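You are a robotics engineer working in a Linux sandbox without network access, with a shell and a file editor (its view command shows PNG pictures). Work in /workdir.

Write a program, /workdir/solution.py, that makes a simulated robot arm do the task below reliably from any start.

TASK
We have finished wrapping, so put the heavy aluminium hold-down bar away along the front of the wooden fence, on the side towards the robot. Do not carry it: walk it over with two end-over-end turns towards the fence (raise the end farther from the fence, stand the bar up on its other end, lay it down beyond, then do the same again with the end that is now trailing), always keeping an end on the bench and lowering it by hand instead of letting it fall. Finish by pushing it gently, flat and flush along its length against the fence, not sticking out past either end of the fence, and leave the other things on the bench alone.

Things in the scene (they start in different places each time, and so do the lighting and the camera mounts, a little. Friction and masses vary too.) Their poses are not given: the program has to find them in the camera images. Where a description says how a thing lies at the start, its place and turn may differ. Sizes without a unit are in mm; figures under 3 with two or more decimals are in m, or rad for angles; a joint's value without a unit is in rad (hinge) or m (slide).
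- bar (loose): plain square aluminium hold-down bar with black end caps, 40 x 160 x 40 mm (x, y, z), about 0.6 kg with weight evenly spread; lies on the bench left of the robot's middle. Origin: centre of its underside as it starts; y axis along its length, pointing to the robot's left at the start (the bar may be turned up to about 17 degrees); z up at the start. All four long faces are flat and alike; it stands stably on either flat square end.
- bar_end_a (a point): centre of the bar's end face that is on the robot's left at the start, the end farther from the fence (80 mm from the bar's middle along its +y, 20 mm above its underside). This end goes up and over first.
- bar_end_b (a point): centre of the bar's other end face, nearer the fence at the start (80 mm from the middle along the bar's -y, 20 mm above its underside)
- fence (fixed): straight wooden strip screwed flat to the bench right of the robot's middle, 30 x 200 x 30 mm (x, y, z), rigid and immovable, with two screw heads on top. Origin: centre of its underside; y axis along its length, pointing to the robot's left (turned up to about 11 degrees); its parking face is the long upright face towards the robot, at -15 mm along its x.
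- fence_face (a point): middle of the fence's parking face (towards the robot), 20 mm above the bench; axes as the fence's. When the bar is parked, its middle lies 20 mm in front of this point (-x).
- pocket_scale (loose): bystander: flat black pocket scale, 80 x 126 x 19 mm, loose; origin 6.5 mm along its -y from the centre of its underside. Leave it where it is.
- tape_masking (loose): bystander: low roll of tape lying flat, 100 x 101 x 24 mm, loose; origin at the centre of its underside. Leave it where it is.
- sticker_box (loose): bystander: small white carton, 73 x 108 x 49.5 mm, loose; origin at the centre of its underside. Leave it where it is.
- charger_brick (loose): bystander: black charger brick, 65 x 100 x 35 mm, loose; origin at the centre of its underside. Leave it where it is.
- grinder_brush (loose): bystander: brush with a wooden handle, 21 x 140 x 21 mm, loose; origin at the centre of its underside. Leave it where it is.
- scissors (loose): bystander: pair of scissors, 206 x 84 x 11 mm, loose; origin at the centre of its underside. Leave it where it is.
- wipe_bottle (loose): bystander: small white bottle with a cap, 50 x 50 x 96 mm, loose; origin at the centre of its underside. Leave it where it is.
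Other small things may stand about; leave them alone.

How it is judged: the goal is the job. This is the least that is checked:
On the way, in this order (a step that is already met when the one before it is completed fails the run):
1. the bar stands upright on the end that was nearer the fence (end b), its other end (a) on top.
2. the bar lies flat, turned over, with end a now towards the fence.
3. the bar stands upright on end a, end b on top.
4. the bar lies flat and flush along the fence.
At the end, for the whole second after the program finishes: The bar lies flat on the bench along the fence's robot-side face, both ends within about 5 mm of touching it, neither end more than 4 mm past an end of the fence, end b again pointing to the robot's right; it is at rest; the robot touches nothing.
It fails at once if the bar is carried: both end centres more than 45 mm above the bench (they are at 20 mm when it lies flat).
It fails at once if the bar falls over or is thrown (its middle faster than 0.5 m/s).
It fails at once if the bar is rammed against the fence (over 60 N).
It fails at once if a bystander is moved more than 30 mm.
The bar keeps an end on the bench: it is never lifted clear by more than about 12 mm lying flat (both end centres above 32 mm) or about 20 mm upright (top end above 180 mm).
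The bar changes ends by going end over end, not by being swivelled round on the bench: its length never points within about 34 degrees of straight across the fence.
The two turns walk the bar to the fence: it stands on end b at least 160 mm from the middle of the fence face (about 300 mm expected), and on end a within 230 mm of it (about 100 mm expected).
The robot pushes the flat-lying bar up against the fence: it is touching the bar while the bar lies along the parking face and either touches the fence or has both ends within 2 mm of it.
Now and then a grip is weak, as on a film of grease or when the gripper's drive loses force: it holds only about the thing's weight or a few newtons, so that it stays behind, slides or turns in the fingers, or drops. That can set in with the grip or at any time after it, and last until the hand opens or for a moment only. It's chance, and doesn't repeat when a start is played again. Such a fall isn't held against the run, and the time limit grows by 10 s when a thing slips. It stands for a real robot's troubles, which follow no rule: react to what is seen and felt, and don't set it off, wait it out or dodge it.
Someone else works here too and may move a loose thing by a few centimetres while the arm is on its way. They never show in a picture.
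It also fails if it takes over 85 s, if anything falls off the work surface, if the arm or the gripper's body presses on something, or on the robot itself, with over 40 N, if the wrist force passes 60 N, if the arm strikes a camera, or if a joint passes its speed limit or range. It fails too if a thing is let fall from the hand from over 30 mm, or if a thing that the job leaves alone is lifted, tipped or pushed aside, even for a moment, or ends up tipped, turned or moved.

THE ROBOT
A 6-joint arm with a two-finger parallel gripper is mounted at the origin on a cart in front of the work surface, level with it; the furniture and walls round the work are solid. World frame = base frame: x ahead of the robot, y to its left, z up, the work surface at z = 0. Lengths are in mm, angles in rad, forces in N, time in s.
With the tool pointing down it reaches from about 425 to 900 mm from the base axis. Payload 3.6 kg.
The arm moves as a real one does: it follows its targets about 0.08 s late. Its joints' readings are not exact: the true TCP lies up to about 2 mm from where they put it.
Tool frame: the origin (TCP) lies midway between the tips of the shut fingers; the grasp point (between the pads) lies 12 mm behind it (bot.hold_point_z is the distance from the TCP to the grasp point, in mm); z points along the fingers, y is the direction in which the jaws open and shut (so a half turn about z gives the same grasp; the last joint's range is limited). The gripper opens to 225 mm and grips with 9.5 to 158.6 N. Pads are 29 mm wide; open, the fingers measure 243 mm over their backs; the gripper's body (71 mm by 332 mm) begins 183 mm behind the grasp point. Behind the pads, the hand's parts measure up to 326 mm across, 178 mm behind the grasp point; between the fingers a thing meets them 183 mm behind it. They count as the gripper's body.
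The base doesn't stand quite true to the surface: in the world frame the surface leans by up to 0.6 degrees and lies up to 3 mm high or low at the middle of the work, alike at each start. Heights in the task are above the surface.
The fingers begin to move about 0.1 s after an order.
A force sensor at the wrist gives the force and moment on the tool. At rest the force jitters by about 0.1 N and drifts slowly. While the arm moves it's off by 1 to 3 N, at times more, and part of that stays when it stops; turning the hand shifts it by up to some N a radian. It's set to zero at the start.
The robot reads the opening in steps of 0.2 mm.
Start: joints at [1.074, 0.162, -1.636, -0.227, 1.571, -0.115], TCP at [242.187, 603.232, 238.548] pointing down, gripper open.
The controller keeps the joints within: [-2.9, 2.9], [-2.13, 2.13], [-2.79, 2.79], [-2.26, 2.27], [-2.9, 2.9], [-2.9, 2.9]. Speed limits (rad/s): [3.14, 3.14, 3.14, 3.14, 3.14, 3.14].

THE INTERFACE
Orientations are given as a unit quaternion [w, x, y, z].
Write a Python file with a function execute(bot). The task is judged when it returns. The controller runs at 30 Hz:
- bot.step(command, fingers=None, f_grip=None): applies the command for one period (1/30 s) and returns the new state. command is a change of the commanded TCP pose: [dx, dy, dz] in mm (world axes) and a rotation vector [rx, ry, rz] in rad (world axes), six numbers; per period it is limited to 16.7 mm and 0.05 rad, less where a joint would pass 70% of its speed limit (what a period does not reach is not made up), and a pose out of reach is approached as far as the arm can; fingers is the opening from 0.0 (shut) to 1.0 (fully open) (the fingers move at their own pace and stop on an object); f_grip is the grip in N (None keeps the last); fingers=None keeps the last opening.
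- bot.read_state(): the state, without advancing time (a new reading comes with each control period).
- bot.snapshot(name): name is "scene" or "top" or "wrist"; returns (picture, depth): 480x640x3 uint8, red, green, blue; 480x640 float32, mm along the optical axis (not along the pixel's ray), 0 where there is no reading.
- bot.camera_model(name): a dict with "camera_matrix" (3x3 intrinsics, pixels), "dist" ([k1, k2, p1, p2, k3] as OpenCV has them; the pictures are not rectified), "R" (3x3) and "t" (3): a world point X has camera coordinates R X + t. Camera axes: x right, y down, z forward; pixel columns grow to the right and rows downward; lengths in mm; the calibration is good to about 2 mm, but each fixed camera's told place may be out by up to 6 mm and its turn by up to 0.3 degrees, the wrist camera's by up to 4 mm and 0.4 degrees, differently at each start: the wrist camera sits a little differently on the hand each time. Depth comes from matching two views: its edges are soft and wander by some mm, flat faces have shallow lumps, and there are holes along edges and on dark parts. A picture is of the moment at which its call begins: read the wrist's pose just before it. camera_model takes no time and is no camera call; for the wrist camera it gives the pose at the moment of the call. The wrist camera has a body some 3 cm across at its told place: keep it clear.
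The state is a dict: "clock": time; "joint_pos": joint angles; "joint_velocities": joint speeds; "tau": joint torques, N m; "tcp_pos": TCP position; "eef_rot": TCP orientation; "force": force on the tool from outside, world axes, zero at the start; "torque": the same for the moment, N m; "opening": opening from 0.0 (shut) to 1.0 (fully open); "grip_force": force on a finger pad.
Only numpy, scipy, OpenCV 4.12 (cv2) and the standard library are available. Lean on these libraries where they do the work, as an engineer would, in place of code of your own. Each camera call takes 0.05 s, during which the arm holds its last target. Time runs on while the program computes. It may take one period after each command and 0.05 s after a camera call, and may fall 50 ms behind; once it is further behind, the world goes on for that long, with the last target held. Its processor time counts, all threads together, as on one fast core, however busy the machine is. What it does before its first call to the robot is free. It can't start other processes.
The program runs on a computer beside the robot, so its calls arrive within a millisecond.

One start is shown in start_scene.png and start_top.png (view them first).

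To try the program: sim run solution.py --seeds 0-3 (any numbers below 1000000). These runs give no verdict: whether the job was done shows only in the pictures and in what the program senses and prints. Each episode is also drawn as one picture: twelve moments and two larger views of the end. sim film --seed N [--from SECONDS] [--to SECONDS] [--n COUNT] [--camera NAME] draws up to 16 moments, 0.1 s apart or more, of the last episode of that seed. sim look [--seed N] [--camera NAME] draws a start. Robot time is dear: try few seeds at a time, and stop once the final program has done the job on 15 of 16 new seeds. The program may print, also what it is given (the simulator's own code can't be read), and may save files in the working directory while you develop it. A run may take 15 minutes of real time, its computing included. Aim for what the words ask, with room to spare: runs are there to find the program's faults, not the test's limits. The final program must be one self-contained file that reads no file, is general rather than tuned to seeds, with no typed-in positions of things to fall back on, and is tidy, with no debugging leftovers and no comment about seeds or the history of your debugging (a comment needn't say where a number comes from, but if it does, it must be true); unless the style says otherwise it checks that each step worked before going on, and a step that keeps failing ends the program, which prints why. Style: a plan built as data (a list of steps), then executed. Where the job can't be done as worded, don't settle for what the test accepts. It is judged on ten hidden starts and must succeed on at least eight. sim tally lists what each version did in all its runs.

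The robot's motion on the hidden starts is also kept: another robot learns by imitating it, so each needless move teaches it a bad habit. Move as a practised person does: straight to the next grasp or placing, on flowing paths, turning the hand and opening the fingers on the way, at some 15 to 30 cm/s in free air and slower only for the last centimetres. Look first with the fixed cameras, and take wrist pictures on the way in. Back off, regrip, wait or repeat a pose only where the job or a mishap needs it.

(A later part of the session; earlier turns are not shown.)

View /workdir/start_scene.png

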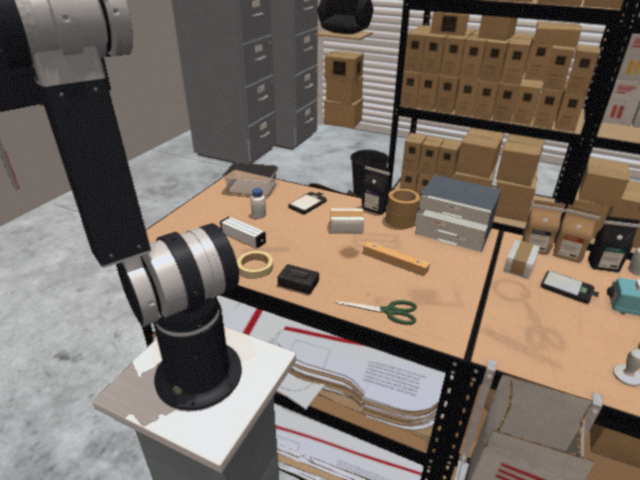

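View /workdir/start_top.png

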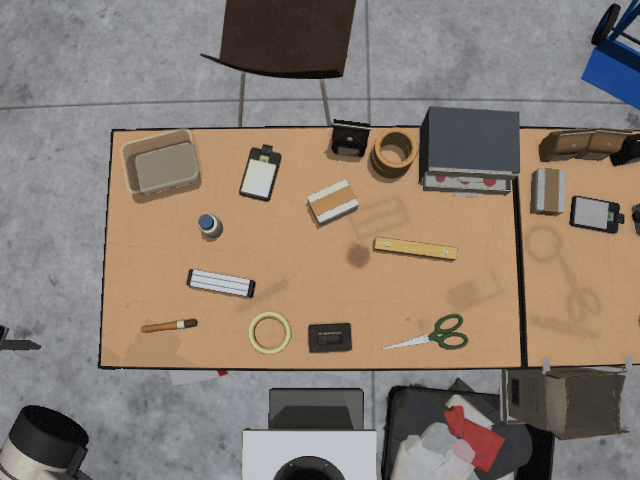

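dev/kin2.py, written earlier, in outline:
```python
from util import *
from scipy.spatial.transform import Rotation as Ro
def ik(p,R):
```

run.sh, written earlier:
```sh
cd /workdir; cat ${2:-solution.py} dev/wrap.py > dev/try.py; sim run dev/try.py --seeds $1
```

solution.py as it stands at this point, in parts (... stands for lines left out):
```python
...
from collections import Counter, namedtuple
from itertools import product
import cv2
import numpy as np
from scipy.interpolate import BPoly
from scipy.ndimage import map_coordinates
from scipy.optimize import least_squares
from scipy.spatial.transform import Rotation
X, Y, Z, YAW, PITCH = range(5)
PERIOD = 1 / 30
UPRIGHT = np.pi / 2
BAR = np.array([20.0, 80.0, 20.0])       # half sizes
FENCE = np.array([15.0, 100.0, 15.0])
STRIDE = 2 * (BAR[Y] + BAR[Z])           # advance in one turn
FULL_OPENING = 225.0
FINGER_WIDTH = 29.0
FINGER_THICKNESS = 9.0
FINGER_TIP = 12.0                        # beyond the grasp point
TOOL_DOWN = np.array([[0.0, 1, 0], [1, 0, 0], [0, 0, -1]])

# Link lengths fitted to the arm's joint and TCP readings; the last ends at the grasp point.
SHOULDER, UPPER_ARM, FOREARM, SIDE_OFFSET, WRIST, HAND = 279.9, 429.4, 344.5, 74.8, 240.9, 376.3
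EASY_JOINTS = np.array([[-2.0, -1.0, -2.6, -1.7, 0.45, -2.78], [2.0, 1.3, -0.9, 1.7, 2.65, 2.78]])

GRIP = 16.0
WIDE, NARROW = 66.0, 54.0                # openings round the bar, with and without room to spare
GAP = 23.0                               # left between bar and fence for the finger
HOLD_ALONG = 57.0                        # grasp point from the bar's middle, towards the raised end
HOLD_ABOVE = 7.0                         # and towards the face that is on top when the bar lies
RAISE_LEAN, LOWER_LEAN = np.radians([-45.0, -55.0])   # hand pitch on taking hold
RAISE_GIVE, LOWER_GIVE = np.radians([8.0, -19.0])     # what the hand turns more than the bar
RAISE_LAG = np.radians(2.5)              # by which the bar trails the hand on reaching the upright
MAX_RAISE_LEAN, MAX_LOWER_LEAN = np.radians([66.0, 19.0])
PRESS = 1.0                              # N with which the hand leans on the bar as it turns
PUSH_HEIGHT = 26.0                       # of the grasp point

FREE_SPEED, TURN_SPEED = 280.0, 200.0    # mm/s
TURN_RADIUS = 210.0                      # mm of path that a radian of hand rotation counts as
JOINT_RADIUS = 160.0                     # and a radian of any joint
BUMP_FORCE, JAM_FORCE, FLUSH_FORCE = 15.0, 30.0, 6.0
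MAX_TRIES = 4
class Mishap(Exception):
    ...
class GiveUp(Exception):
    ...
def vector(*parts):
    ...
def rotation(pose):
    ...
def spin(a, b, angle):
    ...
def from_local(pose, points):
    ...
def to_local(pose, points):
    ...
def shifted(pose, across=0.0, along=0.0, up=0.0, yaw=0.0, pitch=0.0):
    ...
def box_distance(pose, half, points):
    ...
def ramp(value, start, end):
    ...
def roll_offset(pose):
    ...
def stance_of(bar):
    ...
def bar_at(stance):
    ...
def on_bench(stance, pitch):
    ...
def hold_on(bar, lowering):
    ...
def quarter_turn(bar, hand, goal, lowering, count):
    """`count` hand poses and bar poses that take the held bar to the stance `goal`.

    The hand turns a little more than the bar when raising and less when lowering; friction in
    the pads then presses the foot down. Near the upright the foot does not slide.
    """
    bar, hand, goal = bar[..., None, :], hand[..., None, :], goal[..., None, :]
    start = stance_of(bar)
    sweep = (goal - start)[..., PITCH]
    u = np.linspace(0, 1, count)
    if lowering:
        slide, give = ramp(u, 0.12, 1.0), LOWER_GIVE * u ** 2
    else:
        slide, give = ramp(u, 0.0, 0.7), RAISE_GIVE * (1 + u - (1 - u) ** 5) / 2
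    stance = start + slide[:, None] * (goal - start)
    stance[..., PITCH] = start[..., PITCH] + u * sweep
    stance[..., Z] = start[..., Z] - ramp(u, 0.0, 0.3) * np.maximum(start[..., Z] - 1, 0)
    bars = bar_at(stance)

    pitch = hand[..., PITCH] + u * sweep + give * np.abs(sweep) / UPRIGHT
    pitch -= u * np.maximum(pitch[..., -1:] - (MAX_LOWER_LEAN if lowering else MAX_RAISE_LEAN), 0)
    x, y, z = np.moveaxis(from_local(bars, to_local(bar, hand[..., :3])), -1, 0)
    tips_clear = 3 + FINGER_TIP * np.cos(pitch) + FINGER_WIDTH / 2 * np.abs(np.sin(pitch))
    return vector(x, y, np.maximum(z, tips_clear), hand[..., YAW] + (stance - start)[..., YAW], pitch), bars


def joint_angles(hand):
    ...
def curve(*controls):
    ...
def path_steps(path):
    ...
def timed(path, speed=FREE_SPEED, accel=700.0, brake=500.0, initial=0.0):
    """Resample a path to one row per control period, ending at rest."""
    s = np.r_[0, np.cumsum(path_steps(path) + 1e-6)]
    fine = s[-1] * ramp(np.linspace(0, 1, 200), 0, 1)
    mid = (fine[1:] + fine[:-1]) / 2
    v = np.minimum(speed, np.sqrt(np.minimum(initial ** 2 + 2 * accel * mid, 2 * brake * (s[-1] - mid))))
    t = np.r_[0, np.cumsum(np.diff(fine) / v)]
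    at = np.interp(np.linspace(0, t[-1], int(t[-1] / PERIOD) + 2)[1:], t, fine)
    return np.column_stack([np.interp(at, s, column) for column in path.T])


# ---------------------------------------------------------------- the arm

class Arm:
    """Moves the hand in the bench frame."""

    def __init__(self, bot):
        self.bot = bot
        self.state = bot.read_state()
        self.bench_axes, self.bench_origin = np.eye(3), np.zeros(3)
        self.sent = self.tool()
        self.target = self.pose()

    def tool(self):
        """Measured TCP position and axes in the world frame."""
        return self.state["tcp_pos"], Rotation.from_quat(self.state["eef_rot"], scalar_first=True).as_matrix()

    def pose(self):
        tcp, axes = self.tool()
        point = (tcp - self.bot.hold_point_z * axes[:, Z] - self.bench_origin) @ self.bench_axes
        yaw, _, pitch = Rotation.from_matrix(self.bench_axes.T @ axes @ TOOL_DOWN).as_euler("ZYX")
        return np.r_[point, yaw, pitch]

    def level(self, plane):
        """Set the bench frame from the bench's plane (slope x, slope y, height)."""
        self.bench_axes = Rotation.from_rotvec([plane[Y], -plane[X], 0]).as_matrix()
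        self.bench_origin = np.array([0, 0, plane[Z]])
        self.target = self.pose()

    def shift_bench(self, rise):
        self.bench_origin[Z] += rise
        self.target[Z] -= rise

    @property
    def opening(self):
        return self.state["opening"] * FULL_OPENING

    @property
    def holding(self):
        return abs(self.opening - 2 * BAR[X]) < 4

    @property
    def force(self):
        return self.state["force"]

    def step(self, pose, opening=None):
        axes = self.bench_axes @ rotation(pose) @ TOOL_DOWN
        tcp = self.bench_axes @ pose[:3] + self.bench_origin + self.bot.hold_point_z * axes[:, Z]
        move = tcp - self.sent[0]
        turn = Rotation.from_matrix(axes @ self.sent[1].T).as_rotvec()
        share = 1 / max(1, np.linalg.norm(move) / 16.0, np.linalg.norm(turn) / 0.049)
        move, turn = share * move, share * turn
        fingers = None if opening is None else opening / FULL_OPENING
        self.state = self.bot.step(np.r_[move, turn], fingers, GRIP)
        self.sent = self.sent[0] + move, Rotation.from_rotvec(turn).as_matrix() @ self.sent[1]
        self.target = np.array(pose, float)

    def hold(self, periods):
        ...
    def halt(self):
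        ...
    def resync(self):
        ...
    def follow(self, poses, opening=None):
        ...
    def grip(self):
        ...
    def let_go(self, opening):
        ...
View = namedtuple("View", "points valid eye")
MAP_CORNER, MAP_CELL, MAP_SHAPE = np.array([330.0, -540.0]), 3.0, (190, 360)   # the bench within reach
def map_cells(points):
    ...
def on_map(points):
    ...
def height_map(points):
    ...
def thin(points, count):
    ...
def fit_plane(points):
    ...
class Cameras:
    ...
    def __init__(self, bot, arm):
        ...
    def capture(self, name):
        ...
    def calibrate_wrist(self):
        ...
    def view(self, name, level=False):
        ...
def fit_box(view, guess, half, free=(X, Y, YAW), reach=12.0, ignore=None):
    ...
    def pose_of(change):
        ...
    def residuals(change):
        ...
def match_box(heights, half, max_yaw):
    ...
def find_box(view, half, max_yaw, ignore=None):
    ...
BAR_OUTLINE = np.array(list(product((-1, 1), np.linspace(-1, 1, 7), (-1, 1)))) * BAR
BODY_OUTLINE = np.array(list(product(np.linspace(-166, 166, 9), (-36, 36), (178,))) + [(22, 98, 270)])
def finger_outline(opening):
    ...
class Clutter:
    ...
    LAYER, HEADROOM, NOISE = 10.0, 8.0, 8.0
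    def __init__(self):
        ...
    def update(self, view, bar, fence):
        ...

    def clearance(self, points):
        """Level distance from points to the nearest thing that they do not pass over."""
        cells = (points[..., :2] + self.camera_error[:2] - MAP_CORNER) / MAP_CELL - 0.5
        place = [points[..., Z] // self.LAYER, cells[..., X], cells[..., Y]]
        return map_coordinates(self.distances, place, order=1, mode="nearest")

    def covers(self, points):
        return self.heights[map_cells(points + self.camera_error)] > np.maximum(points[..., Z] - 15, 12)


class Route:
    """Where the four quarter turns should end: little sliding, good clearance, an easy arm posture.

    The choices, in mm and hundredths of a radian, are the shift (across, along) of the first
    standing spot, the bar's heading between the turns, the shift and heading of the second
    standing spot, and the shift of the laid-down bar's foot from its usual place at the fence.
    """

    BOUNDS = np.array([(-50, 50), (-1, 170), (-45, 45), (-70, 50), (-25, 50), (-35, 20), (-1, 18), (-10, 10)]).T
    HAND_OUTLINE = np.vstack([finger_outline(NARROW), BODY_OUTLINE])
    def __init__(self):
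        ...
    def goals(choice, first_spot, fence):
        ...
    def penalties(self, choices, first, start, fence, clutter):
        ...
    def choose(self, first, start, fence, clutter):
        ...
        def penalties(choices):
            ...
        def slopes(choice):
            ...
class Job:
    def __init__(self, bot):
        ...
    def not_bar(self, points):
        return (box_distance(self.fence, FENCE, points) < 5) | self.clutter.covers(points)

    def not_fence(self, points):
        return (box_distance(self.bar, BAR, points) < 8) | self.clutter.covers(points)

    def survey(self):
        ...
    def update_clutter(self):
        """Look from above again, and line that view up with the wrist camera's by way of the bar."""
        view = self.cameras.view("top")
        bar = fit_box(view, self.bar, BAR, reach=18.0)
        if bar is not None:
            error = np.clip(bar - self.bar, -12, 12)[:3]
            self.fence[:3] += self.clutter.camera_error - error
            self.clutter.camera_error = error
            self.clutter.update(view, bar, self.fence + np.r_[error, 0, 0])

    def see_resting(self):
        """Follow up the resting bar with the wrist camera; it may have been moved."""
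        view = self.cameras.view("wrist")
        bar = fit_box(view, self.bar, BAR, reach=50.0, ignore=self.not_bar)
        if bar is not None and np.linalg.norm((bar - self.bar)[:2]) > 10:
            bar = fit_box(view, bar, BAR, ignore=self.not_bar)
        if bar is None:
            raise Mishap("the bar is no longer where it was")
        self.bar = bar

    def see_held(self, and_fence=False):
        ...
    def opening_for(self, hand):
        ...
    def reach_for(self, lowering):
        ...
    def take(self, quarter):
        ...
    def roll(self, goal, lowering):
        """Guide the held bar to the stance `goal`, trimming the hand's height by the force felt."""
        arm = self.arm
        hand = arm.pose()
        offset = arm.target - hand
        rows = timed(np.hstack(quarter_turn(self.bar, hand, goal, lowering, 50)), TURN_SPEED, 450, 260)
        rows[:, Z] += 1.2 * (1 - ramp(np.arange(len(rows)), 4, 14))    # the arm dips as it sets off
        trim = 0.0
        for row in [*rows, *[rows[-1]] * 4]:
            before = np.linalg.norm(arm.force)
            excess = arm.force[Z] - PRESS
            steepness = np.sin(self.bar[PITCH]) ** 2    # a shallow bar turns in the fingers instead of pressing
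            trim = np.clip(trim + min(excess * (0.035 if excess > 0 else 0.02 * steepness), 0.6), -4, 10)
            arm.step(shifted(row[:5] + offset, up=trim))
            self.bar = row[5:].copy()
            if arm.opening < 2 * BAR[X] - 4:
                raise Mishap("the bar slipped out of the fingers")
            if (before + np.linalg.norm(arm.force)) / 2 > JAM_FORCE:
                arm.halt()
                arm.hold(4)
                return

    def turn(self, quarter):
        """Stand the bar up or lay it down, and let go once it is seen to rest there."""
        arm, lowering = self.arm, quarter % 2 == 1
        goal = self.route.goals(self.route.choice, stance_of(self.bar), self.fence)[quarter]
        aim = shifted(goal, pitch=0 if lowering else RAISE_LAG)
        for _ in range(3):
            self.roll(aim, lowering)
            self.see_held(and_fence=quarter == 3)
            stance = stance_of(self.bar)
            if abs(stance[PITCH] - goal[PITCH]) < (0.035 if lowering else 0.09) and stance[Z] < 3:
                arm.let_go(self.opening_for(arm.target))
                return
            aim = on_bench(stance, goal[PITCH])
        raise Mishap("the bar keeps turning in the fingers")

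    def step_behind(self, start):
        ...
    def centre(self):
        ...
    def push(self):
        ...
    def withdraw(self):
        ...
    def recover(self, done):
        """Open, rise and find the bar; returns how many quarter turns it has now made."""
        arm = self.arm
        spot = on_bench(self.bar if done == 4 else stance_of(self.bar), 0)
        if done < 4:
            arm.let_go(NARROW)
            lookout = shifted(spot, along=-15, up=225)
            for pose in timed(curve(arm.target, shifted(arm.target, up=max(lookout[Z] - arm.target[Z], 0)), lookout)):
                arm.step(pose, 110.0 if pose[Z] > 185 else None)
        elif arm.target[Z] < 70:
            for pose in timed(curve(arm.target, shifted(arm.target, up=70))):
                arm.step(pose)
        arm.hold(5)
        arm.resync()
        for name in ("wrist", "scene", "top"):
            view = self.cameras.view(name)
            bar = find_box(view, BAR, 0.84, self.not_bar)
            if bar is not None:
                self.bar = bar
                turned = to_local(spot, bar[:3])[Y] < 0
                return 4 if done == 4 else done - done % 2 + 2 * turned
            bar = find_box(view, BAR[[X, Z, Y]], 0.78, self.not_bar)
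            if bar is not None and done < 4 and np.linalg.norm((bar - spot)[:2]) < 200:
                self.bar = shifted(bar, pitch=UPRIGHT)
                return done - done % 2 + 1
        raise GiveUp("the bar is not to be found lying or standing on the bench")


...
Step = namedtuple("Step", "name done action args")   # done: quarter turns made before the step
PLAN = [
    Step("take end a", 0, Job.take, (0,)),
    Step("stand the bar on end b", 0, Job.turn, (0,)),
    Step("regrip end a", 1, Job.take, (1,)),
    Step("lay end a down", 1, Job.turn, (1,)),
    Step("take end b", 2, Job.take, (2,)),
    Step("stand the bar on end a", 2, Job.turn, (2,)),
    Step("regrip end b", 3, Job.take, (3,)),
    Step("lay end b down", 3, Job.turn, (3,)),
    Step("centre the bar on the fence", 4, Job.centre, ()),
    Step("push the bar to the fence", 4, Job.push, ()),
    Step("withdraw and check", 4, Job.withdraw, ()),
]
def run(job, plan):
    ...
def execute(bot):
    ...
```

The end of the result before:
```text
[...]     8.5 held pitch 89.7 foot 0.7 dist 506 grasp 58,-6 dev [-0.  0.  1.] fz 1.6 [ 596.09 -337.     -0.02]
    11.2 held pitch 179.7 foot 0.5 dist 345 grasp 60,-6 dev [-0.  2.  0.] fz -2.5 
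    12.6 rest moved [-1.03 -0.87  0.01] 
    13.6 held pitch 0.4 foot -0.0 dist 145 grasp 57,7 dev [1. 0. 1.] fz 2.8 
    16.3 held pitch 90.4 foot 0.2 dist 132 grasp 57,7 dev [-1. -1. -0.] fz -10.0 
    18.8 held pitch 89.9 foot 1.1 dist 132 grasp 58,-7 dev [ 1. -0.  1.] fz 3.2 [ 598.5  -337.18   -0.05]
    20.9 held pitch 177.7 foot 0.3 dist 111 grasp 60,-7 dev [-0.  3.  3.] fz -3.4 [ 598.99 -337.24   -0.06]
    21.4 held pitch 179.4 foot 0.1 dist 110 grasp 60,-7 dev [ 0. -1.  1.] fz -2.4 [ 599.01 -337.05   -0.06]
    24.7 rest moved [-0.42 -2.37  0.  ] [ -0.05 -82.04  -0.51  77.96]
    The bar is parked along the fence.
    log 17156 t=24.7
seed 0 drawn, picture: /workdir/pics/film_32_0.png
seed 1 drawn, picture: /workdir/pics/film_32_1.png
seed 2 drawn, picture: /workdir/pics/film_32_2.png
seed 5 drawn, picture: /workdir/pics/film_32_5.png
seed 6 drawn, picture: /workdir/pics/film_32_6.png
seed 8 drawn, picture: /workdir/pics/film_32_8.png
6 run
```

```bash
cd /workdir; cat > dev/fb.py <<'E'
from kin2 import *
import sys
rows=[]
for k in sys.argv[1:]:
    s0,log,pics=pickle.load(open(f'data/run_{k}.pkl','rb'))
    G=lambda k:np.array([s[k] for s in log])
    R=Ro.from_quat(G('eef_rot'),scalar_first=True).as_matrix();R0=Ro.from_quat(s0['eef_rot'],scalar_first=True).as_matrix()
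    F=G('force');T=G('torque');free=(G('opening')*225>46); qd=G('joint_velocities')
    b=np.linalg.lstsq((R-R0)[free].reshape(-1,3),F[free].ravel(),rcond=None)[0]; r=F-(R-R0)@b
    rv=Ro.from_matrix(R@R0.T).as_rotvec(); z=R[:,:,2]
    lean=np.arcsin(z[:,1]); A=np.c_[lean,np.ones(len(z))]; c=np.linalg.lstsq(A[free],F[free],rcond=None)[0]; r2=F-A@c
    A3=np.c_[A,np.tanh(qd/.03)]; c3=np.linalg.lstsq(A3[free],F[free],rcond=None)[0]; r3=F-A3@c3
    A4=np.c_[R.reshape(-1,9),np.ones(len(z))]; c4=np.linalg.lstsq(A4[free],T[free],rcond=None)[0]; r4=T-A4@c4
    ct=np.linalg.lstsq(np.c_[z[:,1],np.ones(len(z))][free],T[free,0],rcond=None)[0]; rt=T[:,0]-ct[0]*z[:,1]-ct[1]
    print(k,'raw',F[free].std(0),'b',b,r[free].std(0),'lin',c[:,2],r2[free].std(0),'fric',c3[2:,2],r3[free].std(0),'T',r4[free].std(0),ct,rt[free].std())
    rows+=[(k+' fz raw, debiased, lean*5, held',np.c_[np.clip(F[:,2],-12,15),np.clip(r2[:,2],-12,15),lean*5,~free*12.]),('torque x resid',np.c_[np.clip(rt,-4,4),lean])]
plot(rows[:8])
E
python3 dev/fb.py 11540 16894 45442 17156 5661 14517
```

View /workdir/m.png

```text
11540 raw [1.281 1.825 3.825] b [ 6.712 -2.479 -0.654] [1.041 1.478 1.609] lin [6.26  0.213] [1.258 1.82  1.633] fric [-0.734  0.712 -0.191 -0.171 -0.754  0.954] [1.127 1.546 1.565] T [0.143 0.086 0.052] [-3.915 -0.013] 0.15854624172415882
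16894 raw [1.19  3.371 2.448] b [-3.036  3.401 -5.373] [0.987 1.402 1.787] lin [-2.224 -0.366] [1.171 1.654 2.109] fric [ 0.625  0.868 -0.352 -0.223 -1.117 -0.458] [1.094 1.565 2.002] T [0.139 0.079 0.046] [-4.045 -0.033] 0.15163053767041593
45442 raw [0.997 1.436 2.684] b [ 3.642 -2.169  0.072] [1.016 1.302 1.687] lin [3.635 0.658] [0.996 1.429 1.661] fric [-0.098  0.432 -0.103  0.035 -1.087  0.05 ] [0.97  1.253 1.608] T [0.127 0.085 0.052] [-4.012 -0.024] 0.1488730784355518
17156 raw [1.322 2.608 3.283] b [-5.804 -1.662 -3.628] [1.028 1.445 1.745] lin [-4.609 -0.015] [1.319 1.6   1.945] fric [ 0.756  0.295  0.827 -0.945 -1.771 -0.767] [1.234 1.427 1.83 ] T [0.146 0.082 0.049] [-3.881 -0.058] 0.15864746319608647
5661 raw [0.973 1.761 1.745] b [-0.571 -0.672 -2.206] [0.958 1.279 1.633] lin [-0.055  0.158] [0.957 1.271 1.745] fric [-1.182  0.879  0.208 -0.234 -0.357  1.382] [0.93  1.117 1.643] T [0.131 0.082 0.05 ] [-3.949 -0.056] 0.14533811458115237
14517 raw [1.191 3.985 2.702] b [ 1.467 -4.249 -7.341] [1.166 1.403 1.766] lin [ 2.445 -0.552] [1.117 1.532 2.311] fric [ 0.877  0.891 -1.205  0.766 -2.155 -1.139] [1.085 1.262 2.131] T [0.136 0.089 0.052] [-4.361 -0.083] 0.1538931626384012
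```

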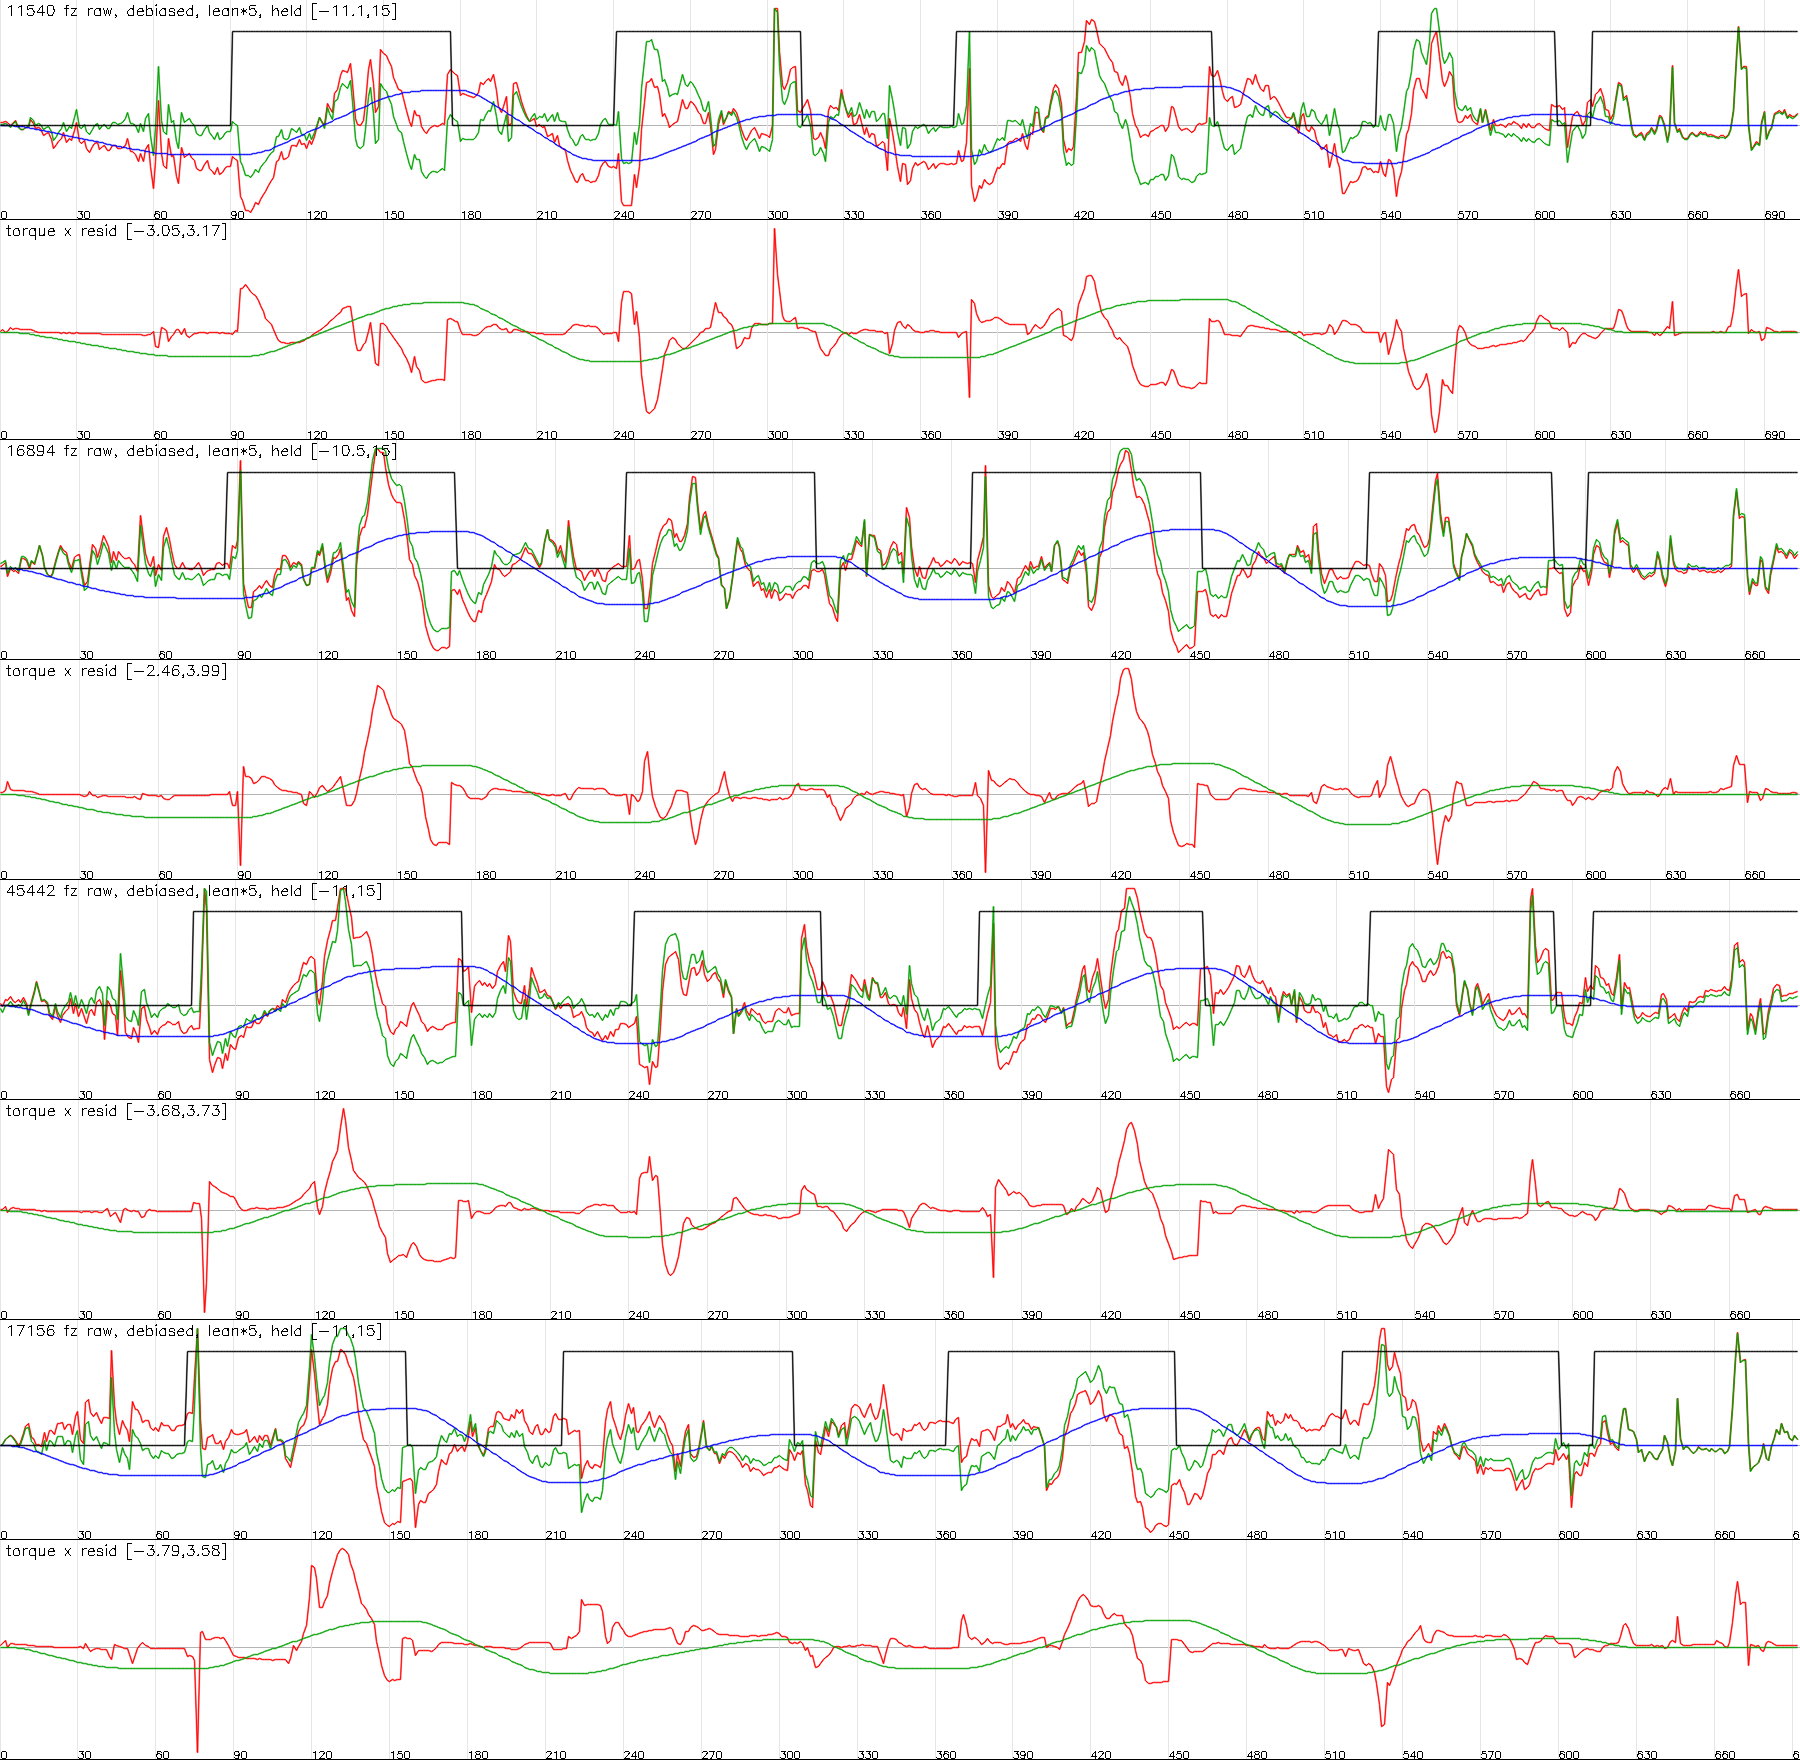

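```bash
cd /workdir; python3 - <<'E'
s=open('solution.py').read()
def rep(a,b):
    global s
    assert s.count(a)==1,a
    s=s.replace(a,b)
rep("GRIP = 16.0\n","LIGHT_GRIP, FIRM_GRIP = 14.0, 26.0       # with the bar flat and upright\n")
rep("PRESS = 1.0 ","PRESS = 2.5 ")
rep("RAISE_LAG = np.radians(2.5)              # by which the bar trails the hand on reaching the upright\n","")
rep("        aim = shifted(goal, pitch=0 if lowering else RAISE_LAG)\n","")
rep("self.roll(aim,","self.roll(goal,")
rep("            aim = on_bench(","            goal = on_bench(")
rep("RAISE_GIVE * (1 + u - (1 - u) ** 5) / 2","RAISE_GIVE * (1 - (1 - u) ** 3)")
rep('''        self.target = self.pose()

    def tool''','''        self.target = self.pose()
        self.force = np.zeros(3)
        self.start_axes = self.sent[1]
        self.offset_normal, self.offset_sum = 0.5 * np.eye(3), np.zeros(3)

    def tool''')
rep('''    @property
    def force(self):
        return self.state["force"]

    def step(self, pose, opening=None):
''','''    def feel(self):
        """Update `force`. The sensor has an offset that turns with the hand; it is learnt with open fingers."""
        turned = self.tool()[1] - self.start_axes
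        self.force = self.state["force"] - turned @ np.linalg.solve(self.offset_normal, self.offset_sum)
        if self.opening > 2 * BAR[X] + 8 and np.linalg.norm(self.force) < 10:
            self.offset_normal += turned.T @ turned
            self.offset_sum += turned.T @ self.state["force"]

    def step(self, pose, opening=None, grip=LIGHT_GRIP):
''')
rep("fingers, GRIP)\n","fingers, grip)\n        self.feel()\n")
a=s.index("        trim = 0.0\n"); b=s.index("            self.bar = row[5:].copy()")
s=s[:a]+'''        trim = 0.0
        for count, row in enumerate([*rows, *[rows[-1]] * 14]):
            excess, before = arm.force[Z] - PRESS, np.linalg.norm(arm.force)
            if count >= len(rows) + 3 and (lowering or excess > -5):
                return
            steepness = np.sin(self.bar[PITCH]) ** 4    # a shallow bar turns in the fingers instead of pressing
            trim = np.clip(trim + min(0.04 * excess * (1 if excess > 0 else steepness), 0.6), -5, 10)
            arm.step(shifted(row[:5] + offset, up=trim), grip=LIGHT_GRIP + steepness * (FIRM_GRIP - LIGHT_GRIP))
'''+s[b:]
rep("(box_distance(self.fence, FENCE, points) < 5) | self.clutter.covers(points)","(box_distance(self.fence, FENCE, points) < 5) | (self.clutter.clearance(points) < 6)")
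rep("(box_distance(self.bar, BAR, points) < 8) | self.clutter.covers(points)","(box_distance(self.bar, BAR, points) < 5) | (self.clutter.clearance(points) < 3)")
a=s.index("\n    def covers"); b=s.index("\n\nclass Route")
s=s[:a]+s[b:]
rep('''        if bar is not None and np.linalg.norm((bar - self.bar)[:2]) > 10:
            bar = fit_box(view, bar, BAR, ignore=self.not_bar)
''','''        if bar is not None:
            bar = fit_box(view, bar, BAR, reach=7.0, ignore=self.not_bar)
''')
open('solution.py','w').write(s)
E
sh dev/run.sh 0,1,6; python3 dev/fb.py 11540 16894 45442
```

View /workdir/m.png

```text
seed 0: ran (25.48 s, 0.38 s of it while the program computed)
  peaks (forces smoothed over 0.04 s; joint_speed as a share of its limit): {'wrist_N': 20.0, 'joint_speed': 0.5}
  printed:
    2.4 rest moved [-5.14 -0.99  0.03] 
    2.8 rest moved [-1.43  0.5  -0.03] 
    3.5 update_clutter None [572.12 136.    -0.31   0.  ] [ 599.84 -247.7     0.07] [7.37 0.08 0.  ]
    3.9 held pitch 0.1 foot 0.5 dist 292 grasp 58,7 dev [ 0. -0.  1.] fz 3.6 
    6.7 held pitch 85.7 foot 0.5 dist 278 grasp 58,7 dev [-4. -4.  1.] fz -2.0 
    9.1 held pitch 89.9 foot 0.6 dist 282 grasp 59,-6 dev [1. 1. 1.] fz -4.7 [ 602.83 -249.69    0.09]
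    11.3 held pitch 179.9 foot 0.3 dist 288 grasp 60,-6 dev [-0.  2. -0.] fz -0.1 
    12.6 rest moved [-2.8  -0.72  0.01] 
    13.6 held pitch 0.3 foot 0.1 dist 109 grasp 58,7 dev [ 1. -0.  1.] fz 1.8 
    16.3 held pitch 85.3 foot 0.7 dist 103 grasp 58,7 dev [-2. -4.  2.] fz -1.1 
    18.7 held pitch 89.4 foot 0.6 dist 106 grasp 58,-4 dev [0. 2. 1.] fz -0.5 [ 605.46 -250.25    0.09]
    20.8 held pitch 179.9 foot 0.3 dist 108 grasp 58,-7 dev [ 1.  1. -0.] fz -2.7 [ 606.67 -248.54    0.09]
    24.1 rest moved [-0.66 -2.21  0.  ] [ -0.69 -82.51  -1.03  77.49]
    The bar is parked along the fence.
    log 11540 t=24.1
seed 1: ran (37.18 s, 0.62 s of it while the program computed)
  peaks (forces smoothed over 0.04 s; joint_speed as a share of its limit): {'wrist_N': 15.44, 'joint_speed': 0.53}
  printed:
    2.0 rest moved [ 1.98 -6.6  -0.01] 
    2.4 rest moved [ 0.04 -0.45  0.01] 
    3.1 update_clutter None [561.93 177.29   0.28   0.  ] [ 600.01 -212.73   -0.05] [-1.15  6.73  0.  ]
    3.5 held pitch -0.3 foot 1.2 dist 293 grasp 57,7 dev [0. 0. 1.] fz 1.8 
    stand the bar on end b: the bar slipped out of the fingers
    6.2 recover 0 [559.54 175.5    0.28   0.  ] [ 600.01 -212.73   -0.05] [-1.15  6.73  0.  ]
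    7.3 rest moved [-0.58  0.46  0.  ] 
    7.6 rest moved [-0.76 -0.51  0.  ] 
    8.3 update_clutter None [558.2  175.44   0.29   0.  ] [ 600.13 -211.66   -0.05] [-1.27  5.66  0.  ]
    8.7 held pitch -0.2 foot 1.2 dist 291 grasp 58,7 dev [ 0. -0.  1.] fz 1.3 
    stand the bar on end b: the bar slipped out of the fingers
    11.3 recover 0 [556.32 173.59   0.3    0.  ] [ 600.13 -211.66   -0.05] [-1.27  5.66  0.  ]
    12.5 rest moved [-1.22 -0.71 -0.  ] 
    12.8 rest moved [ 0.07 -0.45 -0.  ] 
    13.5 update_clutter None [555.17 172.43   0.3    0.  ] [ 600.81 -213.45   -0.05] [-1.96  7.45  0.  ]
    13.8 held pitch -0.2 foot 1.2 dist 289 grasp 58,7 dev [0. 0. 1.] fz -0.2 
    16.6 held pitch 84.6 foot -0.1 dist 285 grasp 58,7 dev [ 0. -6.  0.] fz -2.2 
    17.3 held pitch 90.6 foot 0.1 dist 287 grasp 57,7 dev [2. 1. 0.] fz -0.7 
    19.8 held pitch 89.6 foot 0.5 dist 288 grasp 59,-5 dev [-0.  1.  1.] fz -1.5 [ 600.81 -213.45   -0.05]
    21.9 held pitch 179.9 foot 0.2 dist 295 grasp 58,-5 dev [ 0.  0. -0.] fz 1.9 
    23.3 rest moved [-2.05  0.46 -0.01] [-11.33 113.98 -18.14 273.84]
    24.3 held pitch 0.1 foot 0.5 dist 98 grasp 57,7 dev [1. 0. 1.] fz 1.0 
    27.1 held pitch 84.1 foot 0.0 dist 94 grasp 57,8 dev [-2. -5.  1.] fz -1.6 
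    27.8 held pitch 90.5 foot 0.3 dist 93 grasp 57,8 dev [ 2. -1.  0.] fz -1.1 
    30.3 held pitch 89.6 foot 0.3 dist 95 grasp 58,-5 dev [0. 2. 0.] fz -1.3 [ 600.85 -213.88   -0.04]
    32.4 held pitch 179.7 foot -0.0 dist 109 grasp 58,-5 dev [ 0. -0.  0.] fz -1.7 [ 601.62 -214.3    -0.04]
    35.7 rest moved [-0.21 -0.41 -0.  ] [ -0.28 -80.51  -0.1   79.49]
    The bar is parked along the fence.
    log 16894 t=35.8
seed 6: ran (26.82 s, 0.82 s of it while the program computed)
  peaks (forces smoothed over 0.04 s; joint_speed as a share of its limit): {'wrist_N': 23.7, 'joint_speed': 0.49}
  printed:
    1.9 rest moved [ 1.24  1.37 -0.03] 
    2.3 rest moved [-1.68  0.37 -0.01] 
    3.0 update_clutter None [479.1  248.59  -0.09   0.  ] [ 520.61 -152.34   -0.05] [ 1.15 -3.42  0.  ]
    3.4 held pitch 0.6 foot -0.4 dist 303 grasp 58,7 dev [ 0. -0.  0.] fz 0.5 
    6.3 held pitch 83.7 foot 0.5 dist 293 grasp 58,7 dev [-3. -6.  3.] fz -1.6 
    7.0 held pitch 90.6 foot 0.6 dist 293 grasp 58,7 dev [ 4. -0.  0.] fz 3.5 
    9.5 held pitch 90.0 foot 0.2 dist 295 grasp 59,-3 dev [0. 4. 0.] fz -2.9 [ 518.56 -151.59   -0.08]
    11.7 held pitch 180.0 foot 0.5 dist 303 grasp 61,-3 dev [1. 3. 0.] fz 7.0 
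    13.0 rest moved [-2.14  0.34 -0.  ] 
    14.0 held pitch 0.6 foot -0.4 dist 105 grasp 58,7 dev [ 1. -0.  0.] fz 1.2 
    16.8 held pitch 83.2 foot 0.3 dist 90 grasp 58,7 dev [-2. -6.  3.] fz -1.7 
    17.5 held pitch 90.4 foot 0.1 dist 89 grasp 58,7 dev [ 2. -1. -0.] fz 1.5 
    20.0 held pitch 90.1 foot -0.2 dist 93 grasp 59,-3 dev [ 0.  4. -0.] fz -2.5 [ 520.01 -151.57   -0.07]
    22.1 held pitch 179.9 foot 0.3 dist 109 grasp 60,-6 dev [2. 1. 1.] fz 10.0 [ 521.25 -154.3    -0.07]
    25.4 rest moved [ 0.41  1.73 -0.01] [ -0.11 -73.68   0.7   86.32]
    The bar is parked along the fence.
    log 45442 t=25.5
seed 0 drawn, picture: /workdir/pics/film_35_0.png
seed 1 drawn, picture: /workdir/pics/film_35_1.png
seed 6 drawn, picture: /workdir/pics/film_35_6.png
3 run
11540 raw [1.326 1.849 3.877] b [ 6.753 -2.651 -0.697] [1.181 1.513 1.739] lin [6.494 0.297] [1.314 1.844 1.74 ] fric [-0.485  0.796 -0.075 -0.275 -0.34   0.695] [1.225 1.552 1.685] T [0.146 0.092 0.061] [-3.929 -0.019] 0.16309639221780114
16894 raw [1.266 3.147 2.176] b [-3.156  3.026 -5.558] [1.041 1.588 1.729] lin [-1.909  0.01 ] [1.204 1.762 1.979] fric [-0.577  0.551 -0.844  0.651  0.542  0.787] [1.13  1.706 1.95 ] T [0.163 0.086 0.051] [-4.088 -0.059] 0.1761704601011322
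45442 raw [1.063 1.511 2.641] b [ 3.644 -1.954 -0.028] [1.078 1.372 1.653] lin [3.489 0.596] [1.062 1.51  1.64 ] fric [-0.241  0.616 -0.069  0.086 -0.199  0.31 ] [1.022 1.326 1.599] T [0.146 0.075 0.045] [-4.002 -0.021] 0.1606450289635262
```

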